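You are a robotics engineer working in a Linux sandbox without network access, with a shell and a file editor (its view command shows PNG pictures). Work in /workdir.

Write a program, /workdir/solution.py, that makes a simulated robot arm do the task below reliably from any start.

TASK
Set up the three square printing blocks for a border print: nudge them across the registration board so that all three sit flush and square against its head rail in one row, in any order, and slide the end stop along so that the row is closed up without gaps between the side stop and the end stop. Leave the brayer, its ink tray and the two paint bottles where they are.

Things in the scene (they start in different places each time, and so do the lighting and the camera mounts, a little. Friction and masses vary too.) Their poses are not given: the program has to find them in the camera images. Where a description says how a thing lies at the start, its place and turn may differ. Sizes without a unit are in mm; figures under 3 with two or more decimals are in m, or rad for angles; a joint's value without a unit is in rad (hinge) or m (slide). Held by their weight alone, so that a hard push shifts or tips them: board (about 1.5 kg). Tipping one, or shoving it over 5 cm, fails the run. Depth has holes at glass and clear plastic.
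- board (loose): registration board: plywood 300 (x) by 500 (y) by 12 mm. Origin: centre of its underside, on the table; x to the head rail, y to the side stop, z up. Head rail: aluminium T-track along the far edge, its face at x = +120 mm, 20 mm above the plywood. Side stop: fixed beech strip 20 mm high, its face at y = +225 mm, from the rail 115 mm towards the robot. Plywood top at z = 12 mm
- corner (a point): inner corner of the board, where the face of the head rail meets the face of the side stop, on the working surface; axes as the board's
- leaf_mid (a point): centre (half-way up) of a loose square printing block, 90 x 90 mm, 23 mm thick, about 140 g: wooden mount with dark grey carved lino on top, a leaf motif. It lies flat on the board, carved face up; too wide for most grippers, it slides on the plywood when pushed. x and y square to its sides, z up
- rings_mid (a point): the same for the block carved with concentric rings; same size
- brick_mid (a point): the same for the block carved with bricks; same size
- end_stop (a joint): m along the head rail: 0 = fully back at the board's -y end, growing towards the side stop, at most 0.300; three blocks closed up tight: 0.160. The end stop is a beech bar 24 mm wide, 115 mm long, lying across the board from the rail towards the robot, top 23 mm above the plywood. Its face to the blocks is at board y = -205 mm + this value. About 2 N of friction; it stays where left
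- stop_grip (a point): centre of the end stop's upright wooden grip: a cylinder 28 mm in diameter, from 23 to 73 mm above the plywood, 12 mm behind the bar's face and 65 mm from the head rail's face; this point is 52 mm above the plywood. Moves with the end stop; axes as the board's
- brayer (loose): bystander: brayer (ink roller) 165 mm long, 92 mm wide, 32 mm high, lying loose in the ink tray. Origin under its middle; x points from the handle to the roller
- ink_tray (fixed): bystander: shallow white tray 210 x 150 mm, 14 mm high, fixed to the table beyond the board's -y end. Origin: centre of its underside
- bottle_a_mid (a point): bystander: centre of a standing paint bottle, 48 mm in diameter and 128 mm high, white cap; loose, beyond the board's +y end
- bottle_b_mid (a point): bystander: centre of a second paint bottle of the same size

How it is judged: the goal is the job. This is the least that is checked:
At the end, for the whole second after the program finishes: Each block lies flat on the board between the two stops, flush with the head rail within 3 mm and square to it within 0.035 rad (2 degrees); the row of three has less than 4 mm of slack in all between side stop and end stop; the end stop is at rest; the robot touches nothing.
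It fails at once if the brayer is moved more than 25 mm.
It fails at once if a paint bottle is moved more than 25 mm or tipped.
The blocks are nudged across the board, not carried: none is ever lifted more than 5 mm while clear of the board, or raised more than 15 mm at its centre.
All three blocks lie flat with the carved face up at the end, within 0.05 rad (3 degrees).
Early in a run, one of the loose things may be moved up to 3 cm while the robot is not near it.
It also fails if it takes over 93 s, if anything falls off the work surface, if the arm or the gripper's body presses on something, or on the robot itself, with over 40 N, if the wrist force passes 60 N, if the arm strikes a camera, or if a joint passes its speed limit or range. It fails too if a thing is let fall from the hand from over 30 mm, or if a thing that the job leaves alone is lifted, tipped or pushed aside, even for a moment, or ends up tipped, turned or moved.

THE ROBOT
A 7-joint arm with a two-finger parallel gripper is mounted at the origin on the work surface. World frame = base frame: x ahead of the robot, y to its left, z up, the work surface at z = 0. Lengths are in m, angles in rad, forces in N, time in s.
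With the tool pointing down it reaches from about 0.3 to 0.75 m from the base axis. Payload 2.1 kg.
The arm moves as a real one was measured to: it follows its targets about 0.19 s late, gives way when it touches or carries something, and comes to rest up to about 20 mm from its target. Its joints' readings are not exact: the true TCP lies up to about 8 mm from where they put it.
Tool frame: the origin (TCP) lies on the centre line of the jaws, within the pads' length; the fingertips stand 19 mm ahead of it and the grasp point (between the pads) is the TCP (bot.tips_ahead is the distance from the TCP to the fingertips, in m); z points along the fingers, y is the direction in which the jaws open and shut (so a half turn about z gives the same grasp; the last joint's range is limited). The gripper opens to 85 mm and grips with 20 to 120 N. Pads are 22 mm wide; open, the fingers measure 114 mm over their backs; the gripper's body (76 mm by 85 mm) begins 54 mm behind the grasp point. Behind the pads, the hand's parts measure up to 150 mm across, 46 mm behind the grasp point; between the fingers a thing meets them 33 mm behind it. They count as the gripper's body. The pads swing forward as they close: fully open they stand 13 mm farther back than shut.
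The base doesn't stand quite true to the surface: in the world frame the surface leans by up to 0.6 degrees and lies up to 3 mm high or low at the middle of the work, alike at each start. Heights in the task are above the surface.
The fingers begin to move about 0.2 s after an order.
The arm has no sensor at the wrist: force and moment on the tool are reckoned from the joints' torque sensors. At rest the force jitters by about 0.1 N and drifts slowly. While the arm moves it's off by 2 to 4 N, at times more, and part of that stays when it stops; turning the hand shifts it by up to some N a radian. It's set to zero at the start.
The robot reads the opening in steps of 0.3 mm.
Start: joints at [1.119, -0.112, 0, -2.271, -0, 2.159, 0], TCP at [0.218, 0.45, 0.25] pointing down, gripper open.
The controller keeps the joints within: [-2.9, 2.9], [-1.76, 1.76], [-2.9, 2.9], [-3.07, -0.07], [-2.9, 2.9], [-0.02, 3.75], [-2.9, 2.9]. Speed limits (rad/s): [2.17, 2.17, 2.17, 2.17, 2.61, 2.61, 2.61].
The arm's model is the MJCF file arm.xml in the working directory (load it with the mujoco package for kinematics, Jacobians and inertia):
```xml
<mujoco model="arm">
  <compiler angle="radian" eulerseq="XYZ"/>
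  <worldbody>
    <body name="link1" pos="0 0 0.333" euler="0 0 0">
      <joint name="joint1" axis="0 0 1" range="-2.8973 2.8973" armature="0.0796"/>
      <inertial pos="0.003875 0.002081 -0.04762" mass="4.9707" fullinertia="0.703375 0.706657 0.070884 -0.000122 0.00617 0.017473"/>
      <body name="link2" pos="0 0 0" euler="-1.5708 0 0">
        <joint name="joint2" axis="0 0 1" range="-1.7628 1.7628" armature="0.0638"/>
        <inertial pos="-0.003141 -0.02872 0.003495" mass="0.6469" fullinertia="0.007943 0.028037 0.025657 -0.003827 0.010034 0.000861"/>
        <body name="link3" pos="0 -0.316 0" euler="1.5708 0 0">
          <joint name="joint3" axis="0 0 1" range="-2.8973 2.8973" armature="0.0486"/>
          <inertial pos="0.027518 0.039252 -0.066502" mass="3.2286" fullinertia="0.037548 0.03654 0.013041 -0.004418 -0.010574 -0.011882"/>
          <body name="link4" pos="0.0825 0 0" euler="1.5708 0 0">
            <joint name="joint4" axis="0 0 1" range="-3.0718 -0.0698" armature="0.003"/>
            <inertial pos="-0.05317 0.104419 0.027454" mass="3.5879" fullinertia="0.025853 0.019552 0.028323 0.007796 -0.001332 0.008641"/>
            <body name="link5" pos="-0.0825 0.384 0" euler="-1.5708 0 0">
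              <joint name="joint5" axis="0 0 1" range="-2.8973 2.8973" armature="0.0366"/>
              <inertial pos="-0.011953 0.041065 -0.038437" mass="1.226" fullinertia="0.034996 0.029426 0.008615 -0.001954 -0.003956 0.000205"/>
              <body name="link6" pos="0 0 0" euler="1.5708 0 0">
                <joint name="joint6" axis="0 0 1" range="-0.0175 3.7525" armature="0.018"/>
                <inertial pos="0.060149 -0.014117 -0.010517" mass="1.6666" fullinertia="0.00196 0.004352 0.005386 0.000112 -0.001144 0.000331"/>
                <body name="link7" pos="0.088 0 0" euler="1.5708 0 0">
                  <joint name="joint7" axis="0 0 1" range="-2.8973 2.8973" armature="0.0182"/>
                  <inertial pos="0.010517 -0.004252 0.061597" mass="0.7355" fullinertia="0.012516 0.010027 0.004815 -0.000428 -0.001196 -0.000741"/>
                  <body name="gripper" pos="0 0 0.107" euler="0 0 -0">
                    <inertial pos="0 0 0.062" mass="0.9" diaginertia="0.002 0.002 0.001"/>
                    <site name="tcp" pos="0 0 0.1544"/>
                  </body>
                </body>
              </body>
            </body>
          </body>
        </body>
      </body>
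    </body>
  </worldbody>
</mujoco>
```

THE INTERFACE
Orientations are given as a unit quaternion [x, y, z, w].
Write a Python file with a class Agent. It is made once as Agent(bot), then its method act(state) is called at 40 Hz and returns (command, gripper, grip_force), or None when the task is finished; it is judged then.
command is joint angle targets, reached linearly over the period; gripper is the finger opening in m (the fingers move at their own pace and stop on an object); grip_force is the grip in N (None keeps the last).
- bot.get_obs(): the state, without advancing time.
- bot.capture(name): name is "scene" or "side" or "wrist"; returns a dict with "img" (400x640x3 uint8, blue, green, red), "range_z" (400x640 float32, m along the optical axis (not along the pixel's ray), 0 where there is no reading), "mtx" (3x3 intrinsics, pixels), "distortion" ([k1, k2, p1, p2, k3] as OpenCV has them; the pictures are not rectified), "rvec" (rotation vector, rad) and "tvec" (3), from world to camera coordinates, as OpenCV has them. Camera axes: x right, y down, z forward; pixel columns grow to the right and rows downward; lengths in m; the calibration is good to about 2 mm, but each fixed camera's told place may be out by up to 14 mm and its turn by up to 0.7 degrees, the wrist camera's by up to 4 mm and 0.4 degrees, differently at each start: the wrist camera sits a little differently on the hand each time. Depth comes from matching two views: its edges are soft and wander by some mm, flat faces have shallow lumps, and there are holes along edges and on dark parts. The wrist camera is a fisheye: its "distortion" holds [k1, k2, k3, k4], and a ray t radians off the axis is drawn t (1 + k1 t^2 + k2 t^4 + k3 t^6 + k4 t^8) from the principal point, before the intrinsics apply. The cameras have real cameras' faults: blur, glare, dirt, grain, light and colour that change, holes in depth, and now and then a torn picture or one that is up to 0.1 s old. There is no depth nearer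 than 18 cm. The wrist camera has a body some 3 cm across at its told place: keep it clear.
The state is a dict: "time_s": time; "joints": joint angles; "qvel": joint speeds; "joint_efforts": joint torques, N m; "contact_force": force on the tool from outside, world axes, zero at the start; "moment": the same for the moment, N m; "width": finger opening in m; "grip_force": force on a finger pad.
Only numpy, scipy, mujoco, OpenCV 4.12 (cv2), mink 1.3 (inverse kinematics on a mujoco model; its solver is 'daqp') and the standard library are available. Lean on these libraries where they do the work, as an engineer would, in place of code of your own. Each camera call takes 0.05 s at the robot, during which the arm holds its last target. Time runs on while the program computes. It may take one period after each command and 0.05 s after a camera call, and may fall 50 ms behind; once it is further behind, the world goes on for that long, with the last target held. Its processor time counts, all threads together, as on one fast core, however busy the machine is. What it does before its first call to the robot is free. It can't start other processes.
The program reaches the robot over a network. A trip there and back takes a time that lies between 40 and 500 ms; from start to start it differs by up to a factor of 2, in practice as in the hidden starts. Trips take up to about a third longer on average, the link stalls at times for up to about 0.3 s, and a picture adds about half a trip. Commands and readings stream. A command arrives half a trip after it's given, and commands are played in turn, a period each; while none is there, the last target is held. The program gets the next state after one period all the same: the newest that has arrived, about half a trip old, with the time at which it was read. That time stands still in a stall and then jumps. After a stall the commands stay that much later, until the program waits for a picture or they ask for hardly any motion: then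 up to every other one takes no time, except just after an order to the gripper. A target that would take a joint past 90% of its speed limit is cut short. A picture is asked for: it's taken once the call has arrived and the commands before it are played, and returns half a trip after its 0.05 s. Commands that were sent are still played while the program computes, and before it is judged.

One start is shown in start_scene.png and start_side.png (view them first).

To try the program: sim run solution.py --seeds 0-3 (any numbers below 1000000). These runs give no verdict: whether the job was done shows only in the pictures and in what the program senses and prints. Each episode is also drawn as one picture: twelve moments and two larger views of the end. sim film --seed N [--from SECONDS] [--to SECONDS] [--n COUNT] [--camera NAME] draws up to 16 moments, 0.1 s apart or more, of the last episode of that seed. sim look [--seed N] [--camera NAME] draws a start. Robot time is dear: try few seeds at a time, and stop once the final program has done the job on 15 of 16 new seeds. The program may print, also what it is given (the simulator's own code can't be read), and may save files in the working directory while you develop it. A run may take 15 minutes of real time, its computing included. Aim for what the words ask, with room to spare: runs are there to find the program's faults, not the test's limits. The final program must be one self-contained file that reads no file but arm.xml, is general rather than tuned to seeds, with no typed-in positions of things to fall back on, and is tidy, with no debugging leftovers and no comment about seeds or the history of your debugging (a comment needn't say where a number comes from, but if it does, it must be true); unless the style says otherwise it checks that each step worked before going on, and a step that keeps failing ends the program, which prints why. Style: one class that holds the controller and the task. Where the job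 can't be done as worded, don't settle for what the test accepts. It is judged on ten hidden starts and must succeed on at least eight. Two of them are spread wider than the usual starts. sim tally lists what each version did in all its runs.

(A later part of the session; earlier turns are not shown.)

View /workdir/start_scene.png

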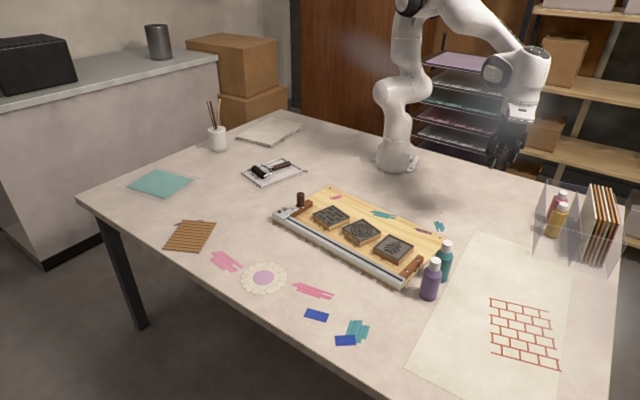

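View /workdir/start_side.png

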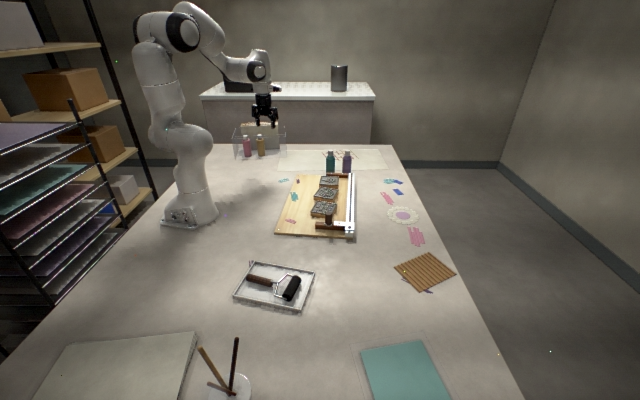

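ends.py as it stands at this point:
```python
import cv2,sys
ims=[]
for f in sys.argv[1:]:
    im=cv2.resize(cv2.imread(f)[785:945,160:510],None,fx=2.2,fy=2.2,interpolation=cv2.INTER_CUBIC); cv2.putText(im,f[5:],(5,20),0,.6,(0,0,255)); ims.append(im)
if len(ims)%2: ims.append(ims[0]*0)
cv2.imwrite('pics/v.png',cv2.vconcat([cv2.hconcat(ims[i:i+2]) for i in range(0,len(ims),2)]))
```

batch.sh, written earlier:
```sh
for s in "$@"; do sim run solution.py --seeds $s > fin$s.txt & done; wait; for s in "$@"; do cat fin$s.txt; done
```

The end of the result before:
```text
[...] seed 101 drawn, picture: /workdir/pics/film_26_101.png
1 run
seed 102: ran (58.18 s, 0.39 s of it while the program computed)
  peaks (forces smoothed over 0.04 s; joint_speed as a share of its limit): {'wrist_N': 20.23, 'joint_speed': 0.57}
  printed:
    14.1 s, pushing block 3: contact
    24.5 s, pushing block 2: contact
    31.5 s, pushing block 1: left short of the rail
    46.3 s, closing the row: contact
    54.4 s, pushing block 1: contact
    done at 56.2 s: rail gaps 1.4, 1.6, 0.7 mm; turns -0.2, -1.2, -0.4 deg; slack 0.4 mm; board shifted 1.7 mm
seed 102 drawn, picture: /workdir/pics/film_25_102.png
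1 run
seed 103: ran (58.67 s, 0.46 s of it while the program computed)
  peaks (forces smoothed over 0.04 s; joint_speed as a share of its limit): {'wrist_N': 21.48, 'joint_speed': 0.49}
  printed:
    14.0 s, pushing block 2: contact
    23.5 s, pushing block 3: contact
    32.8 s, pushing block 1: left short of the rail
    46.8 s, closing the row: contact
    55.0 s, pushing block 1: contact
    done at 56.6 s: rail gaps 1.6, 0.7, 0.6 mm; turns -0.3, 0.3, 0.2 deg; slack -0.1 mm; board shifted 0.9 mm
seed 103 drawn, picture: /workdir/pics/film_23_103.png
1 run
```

```bash
cd /workdir; (bash batch.sh 104 105 106 107; bash batch.sh 5108 5109 5110 5111; bash batch.sh 77112 77113 777114 777115) | grep -v -e '1 run' -e printed -e drawn | sed 's/(forces smoothed.*limit)//'
```

```text
seed 104: ran (57.82 s, 0.46 s of it while the program computed)
  peaks : {'wrist_N': 22.38, 'joint_speed': 0.51}
    13.9 s, pushing block 3: contact
    24.5 s, pushing block 2: contact
    31.5 s, pushing block 1: left short of the rail
    46.0 s, closing the row: contact
    53.8 s, pushing block 1: contact
    done at 55.7 s: rail gaps 1.1, 0.3, 0.6 mm; turns -0.1, 0.4, 1.2 deg; slack 0.8 mm; board shifted 0.8 mm
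seed 105: ran (58.62 s, 0.47 s of it while the program computed)
  peaks : {'wrist_N': 22.79, 'joint_speed': 0.47}
    14.5 s, pushing block 3: contact
    25.3 s, pushing block 2: contact
    33.0 s, pushing block 1: left short of the rail
    47.1 s, closing the row: contact
    55.1 s, pushing block 1: contact
    done at 56.7 s: rail gaps 1.5, 0.9, -1.2 mm; turns 0.5, 0.7, -0.0 deg; slack 0.2 mm; board shifted 0.8 mm
seed 106: ran (60.51 s, 0.4 s of it while the program computed)
  peaks : {'wrist_N': 20.75, 'joint_speed': 0.49}
    14.6 s, pushing block 3: contact
    25.5 s, pushing block 2: contact
    33.5 s, pushing block 1: left short of the rail
    48.4 s, closing the row: contact
    56.7 s, pushing block 1: contact
    done at 58.3 s: rail gaps 1.5, 1.3, 0.6 mm; turns 0.5, -1.0, 0.4 deg; slack -0.2 mm; board shifted 0.5 mm
seed 107: ran (61.01 s, 0.48 s of it while the program computed)
  peaks : {'wrist_N': 20.57, 'joint_speed': 0.53}
    14.3 s, pushing block 2: contact
    23.5 s, pushing block 3: contact
    33.9 s, pushing block 1: left short of the rail
    49.1 s, closing the row: contact
    57.2 s, pushing block 1: contact
    done at 58.9 s: rail gaps 1.3, 0.1, 0.4 mm; turns 0.6, 0.0, -0.0 deg; slack -0.2 mm; board shifted 0.2 mm
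seed 5108: ran (60.22 s, 0.53 s of it while the program computed)
  peaks : {'wrist_N': 22.56, 'joint_speed': 0.53}
    14.6 s, pushing block 3: contact
    23.9 s, pushing block 2: contact
    34.2 s, pushing block 1: left short of the rail
    48.6 s, closing the row: contact
    56.5 s, pushing block 1: contact
    done at 58.1 s: rail gaps 1.7, 0.5, 0.5 mm; turns -0.7, -0.5, 0.7 deg; slack 0.3 mm; board shifted 1.5 mm
seed 5109: ran (59.8 s, 0.64 s of it while the program computed)
  peaks : {'wrist_N': 22.8, 'joint_speed': 0.48}
    14.5 s, pushing block 3: contact
    25.3 s, pushing block 2: contact
    32.5 s, pushing block 1: left short of the rail
    47.9 s, closing the row: contact
    56.1 s, pushing block 1: contact
    done at 57.7 s: rail gaps 1.3, 0.2, 0.6 mm; turns 0.6, 0.1, 0.8 deg; slack 0.5 mm; board shifted 0.3 mm
seed 5110: ran (56.64 s, 0.51 s of it while the program computed)
  peaks : {'wrist_N': 21.18, 'joint_speed': 0.46}
    13.4 s, pushing block 3: contact
    21.7 s, pushing block 2: contact
    31.3 s, pushing block 1: left short of the rail
    45.5 s, closing the row: contact
    53.2 s, pushing block 1: contact
    done at 54.7 s: rail gaps 1.6, 1.5, 0.3 mm; turns 0.3, -1.0, 0.1 deg; slack -0.5 mm; board shifted 0.9 mm
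seed 5111: ran (59.63 s, 0.54 s of it while the program computed)
  peaks : {'wrist_N': 20.68, 'joint_speed': 0.54}
    14.6 s, pushing block 3: contact
    24.8 s, pushing block 2: contact
    32.5 s, pushing block 1: left short of the rail
    47.8 s, closing the row: contact
    55.9 s, pushing block 1: contact
    done at 57.6 s: rail gaps 1.1, 0.4, 1.7 mm; turns -0.2, -0.2, -1.0 deg; slack -0.5 mm; board shifted 1.8 mm
seed 77112: ran (59.85 s, 0.55 s of it while the program computed)
  peaks : {'wrist_N': 20.79, 'joint_speed': 0.52}
    14.4 s, pushing block 3: contact
    25.3 s, pushing block 2: contact
    33.1 s, pushing block 1: left short of the rail
    47.8 s, closing the row: contact
    56.1 s, pushing block 1: contact
    done at 57.8 s: rail gaps 1.7, 0.7, 0.8 mm; turns 1.0, 0.4, -0.6 deg; slack 0.7 mm; board shifted 3.1 mm
seed 77113: ran (60.56 s, 0.53 s of it while the program computed)
  peaks : {'wrist_N': 20.79, 'joint_speed': 0.51}
    13.4 s, pushing block 3: contact
    22.7 s, pushing block 2: contact
    33.1 s, pushing block 1: left short of the rail
    47.8 s, closing the row: contact
    56.7 s, pushing block 1: contact
    done at 58.4 s: rail gaps 0.9, 1.2, 0.6 mm; turns -0.5, -0.8, 0.5 deg; slack 0.5 mm; board shifted 1.3 mm
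seed 777114: ran (57.73 s, 0.47 s of it while the program computed)
  peaks : {'wrist_N': 22.55, 'joint_speed': 0.49}
    14.0 s, pushing block 3: contact
    24.5 s, pushing block 2: contact
    31.6 s, pushing block 1: left short of the rail
    45.9 s, closing the row: contact
    54.1 s, pushing block 1: contact
    done at 55.7 s: rail gaps 1.0, 0.5, 0.6 mm; turns 0.0, 0.3, -0.2 deg; slack -0.2 mm; board shifted 0.6 mm
seed 777115: ran (61.57 s, 0.52 s of it while the program computed)
  peaks : {'wrist_N': 20.57, 'joint_speed': 0.51}
    15.0 s, pushing block 3: contact
    26.8 s, pushing block 2: contact
    34.6 s, pushing block 1: left short of the rail
    49.4 s, closing the row: contact
    57.9 s, pushing block 1: contact
    done at 59.4 s: rail gaps 0.8, 2.0, 0.6 mm; turns -0.0, -1.0, 0.3 deg; slack -0.3 mm; board shifted 0.5 mm
```

```bash
cd /workdir; F=$(cat fin*.txt | grep -o 'pics/film.*png'); python ends.py $(echo $F | cut -d' ' -f1-8); cp pics/v.png pics/e1.png; python ends.py $(echo $F | cut -d' ' -f9-16); cp pics/v.png pics/e2.png; cp $(grep -o 'pics/film.*png' fin77112.txt) pics/e3.png; sim tally
```

View /workdir/pics/e1.png

View /workdir/pics/e2.png

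View /workdir/pics/e3.png

```text
version 1, survey.py: 3 runs, on seeds 1-3; peak wrist force 1 N, highest fall 0 mm, largest shift of a thing to be left alone 0 mm
version 2, dev.py: 2 runs, on seeds 1-2; peak wrist force 14 N, highest fall 2 mm, largest shift of a thing to be left alone 0 mm
version 3, dev.py: 2 runs, on seeds 1-2; peak wrist force 16 N, highest fall 0 mm, largest shift of a thing to be left alone 0 mm
version 4, dev.py: 2 runs, on seeds 1-2; peak wrist force 17 N, highest fall 0 mm, largest shift of a thing to be left alone 0 mm
version 5, dev.py: 3 runs, on seeds 2-4; peak wrist force 20 N, highest fall 0 mm, largest shift of a thing to be left alone 0 mm
version 6, dev.py: 3 runs, on seeds 12,24,33; peak wrist force 23 N, highest fall 0 mm, largest shift of a thing to be left alone 0 mm
version 7, dev.py: 4 runs, on seeds 2,11,21,31; peak wrist force 23 N, highest fall 0 mm, largest shift of a thing to be left alone 0 mm
version 8, f3.py: 1 runs, on seeds 43; peak wrist force 20 N, highest fall 0 mm, largest shift of a thing to be left alone 0 mm
version 9, f1.py: 1 runs, on seeds 41; peak wrist force 20 N, highest fall 0 mm, largest shift of a thing to be left alone 0 mm
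version 10, f2.py: 1 runs, on seeds 42; peak wrist force 22 N, highest fall 0 mm, largest shift of a thing to be left alone 0 mm
version 11, solution.py as it stands: 16 runs, on seeds 100-107,5108-5111,77112-77113,777114-777115; peak wrist force 23 N, highest fall 0 mm, largest shift of a thing to be left alone 0 mm
```

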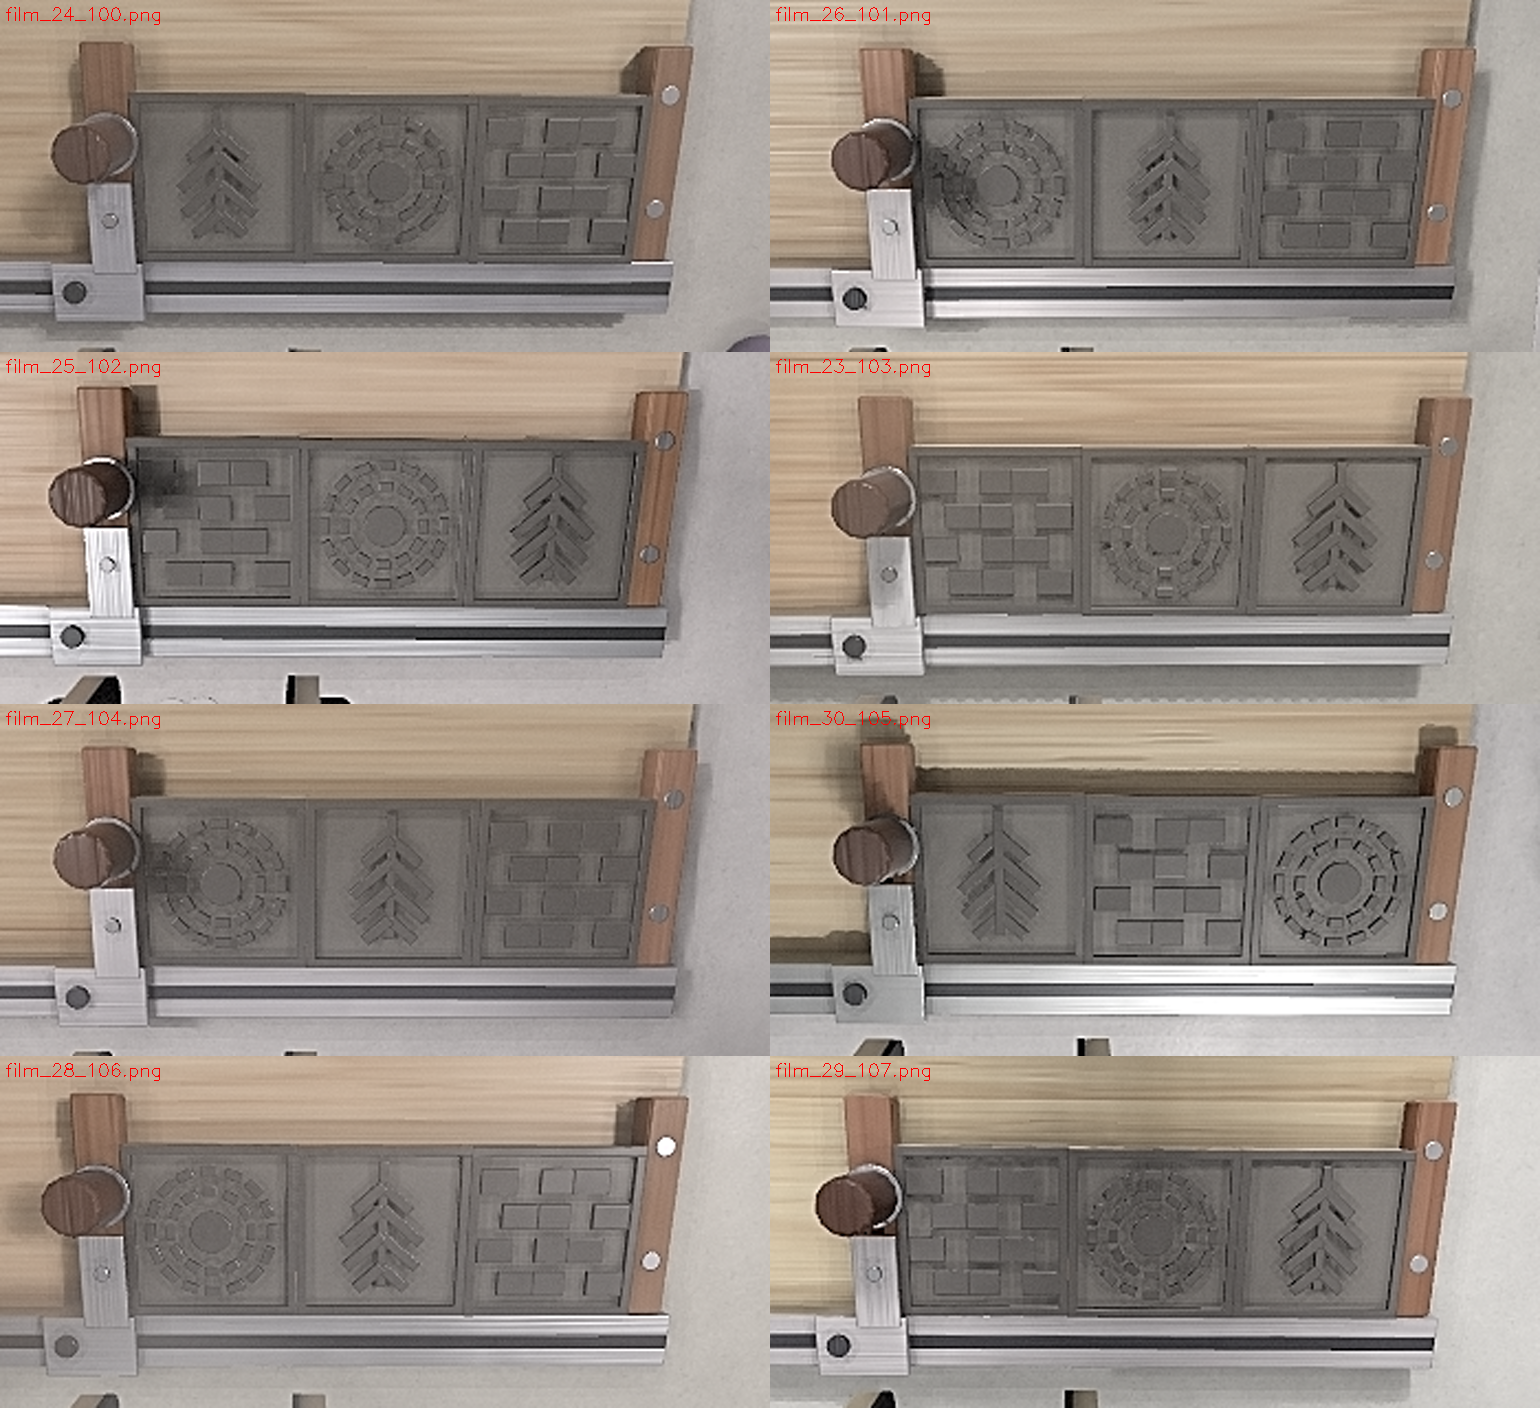

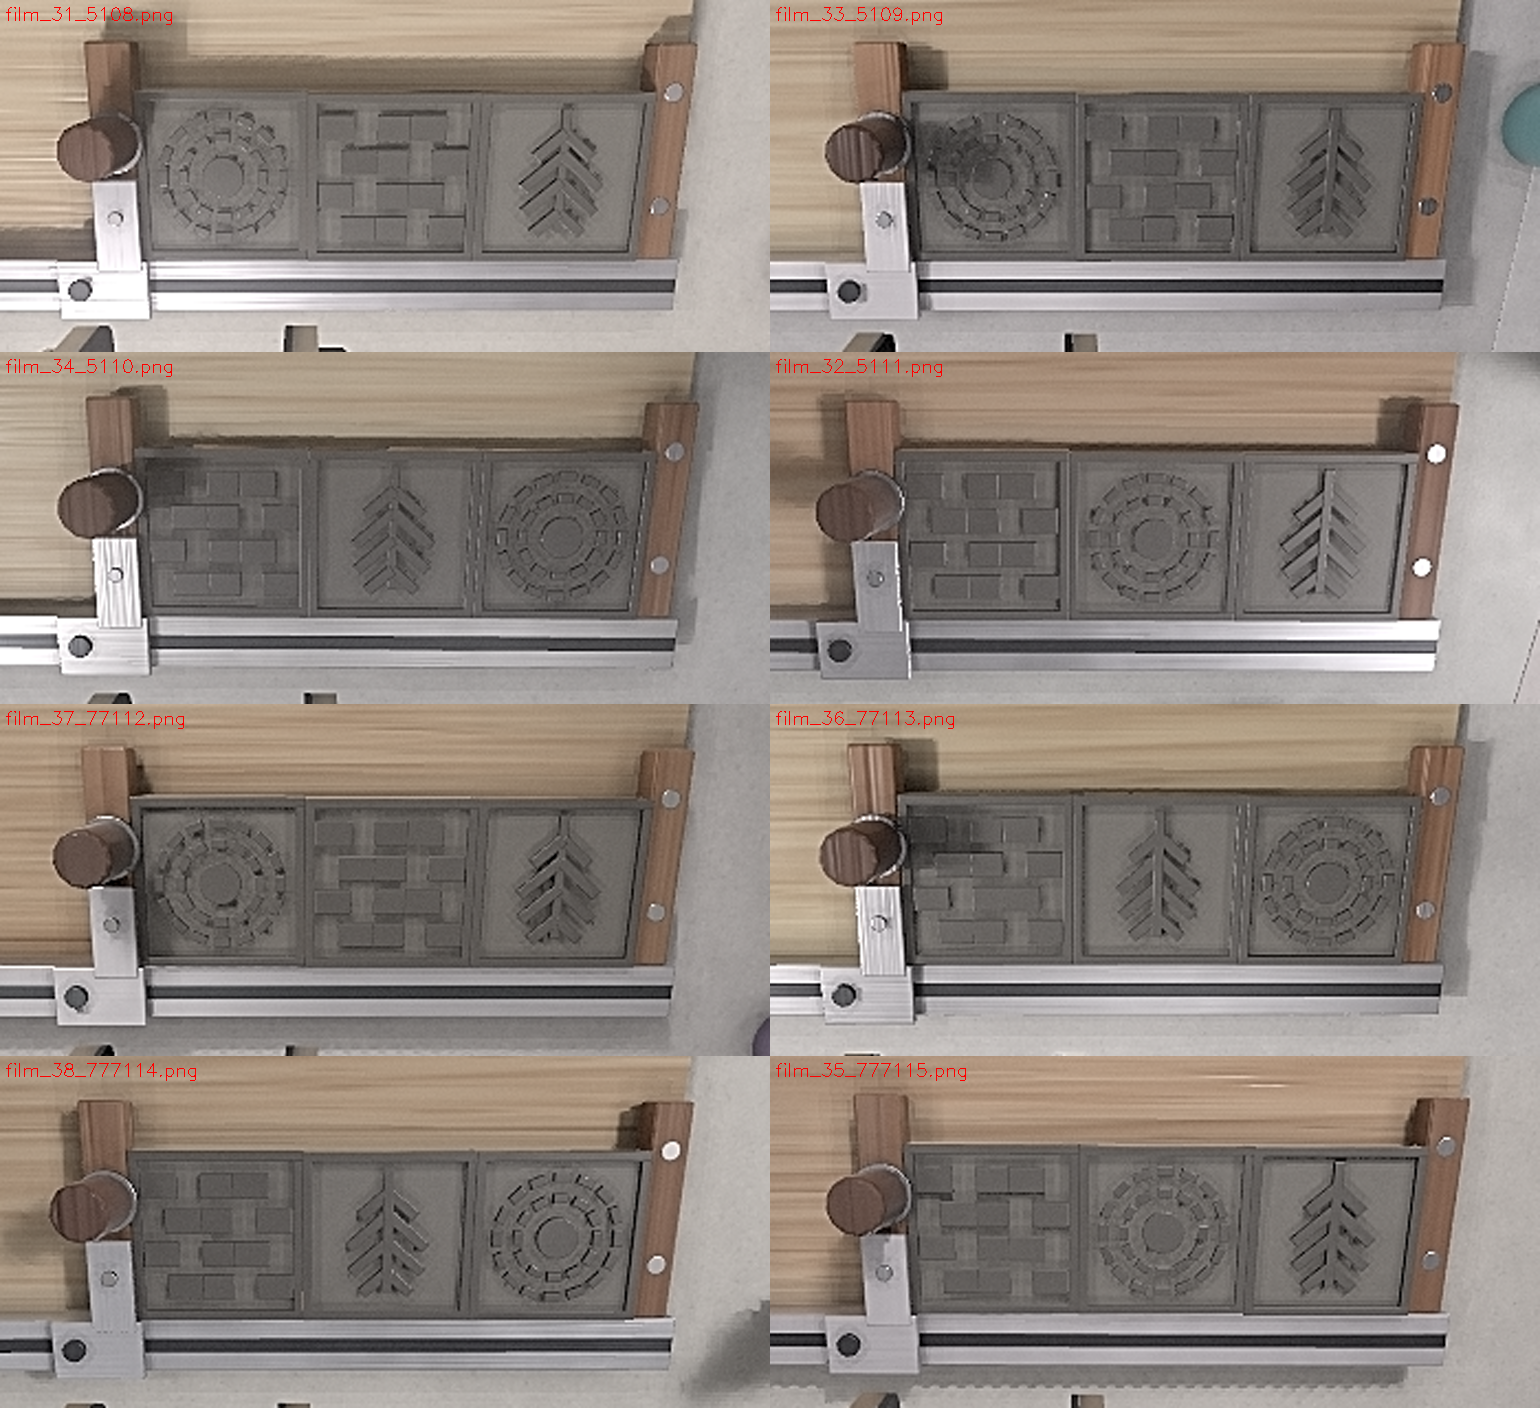

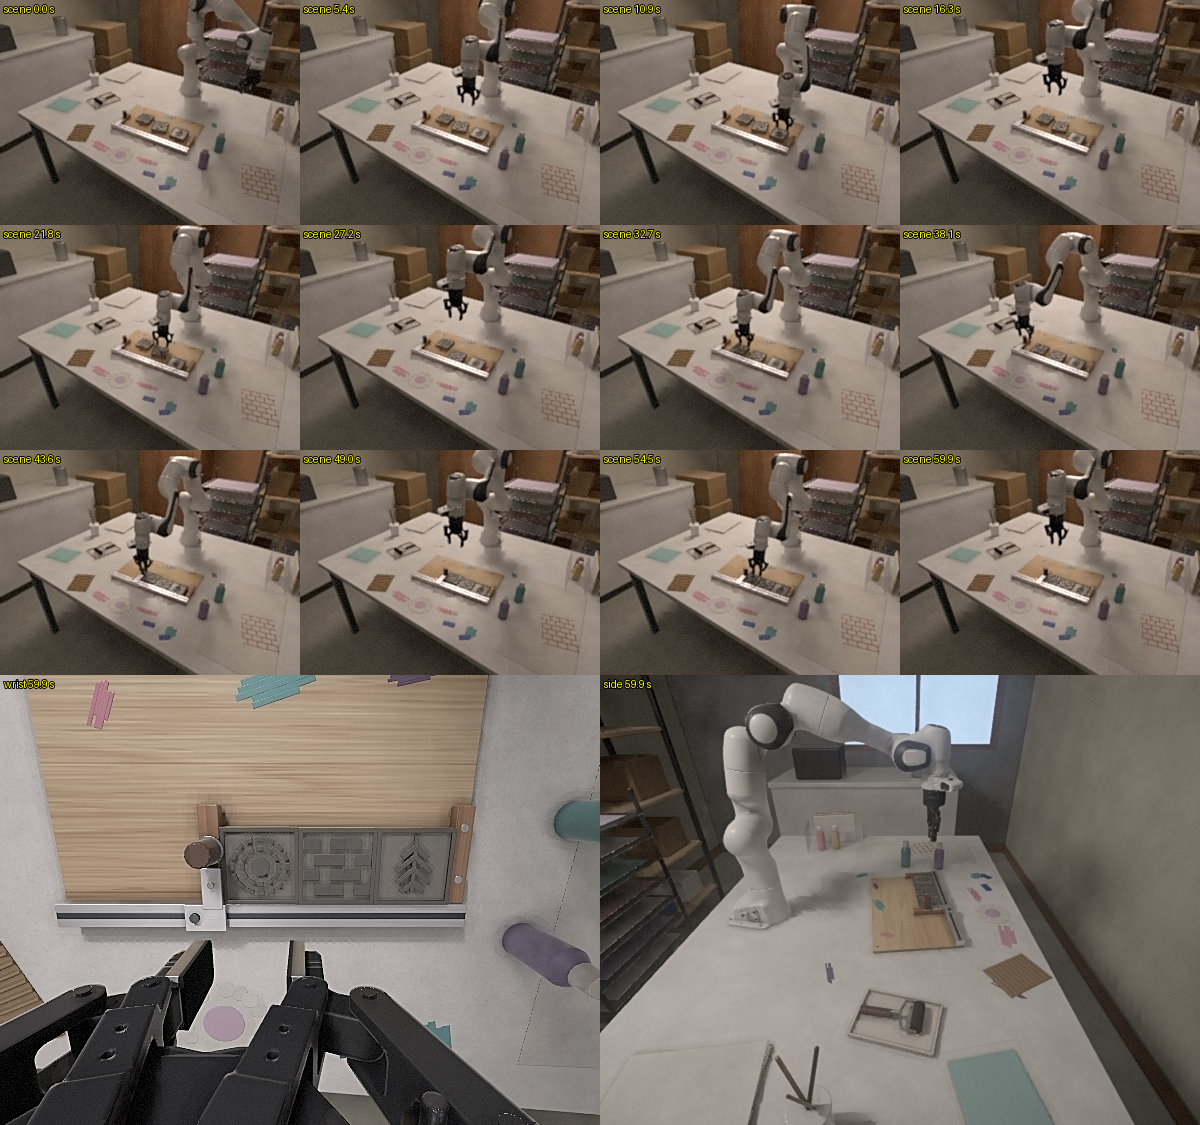

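```bash
cd /workdir; mkdir -p scratch; for f in *.py *.txt *.sh *.npy data; do [ "$f" != solution.py ] && mv "$f" scratch/; done; rm -rf __pycache__; ls; grep -n -i -e seed -e debug -e pickle -e 'open(' solution.py; sim tally | tail -1
```

```text
arm.xml
pics
scratch
solution.py
start_scene.png
start_side.png
version 11, solution.py as it stands: 16 runs, on seeds 100-107,5108-5111,77112-77113,777114-777115; peak wrist force 23 N, highest fall 0 mm, largest shift of a thing to be left alone 0 mm
```

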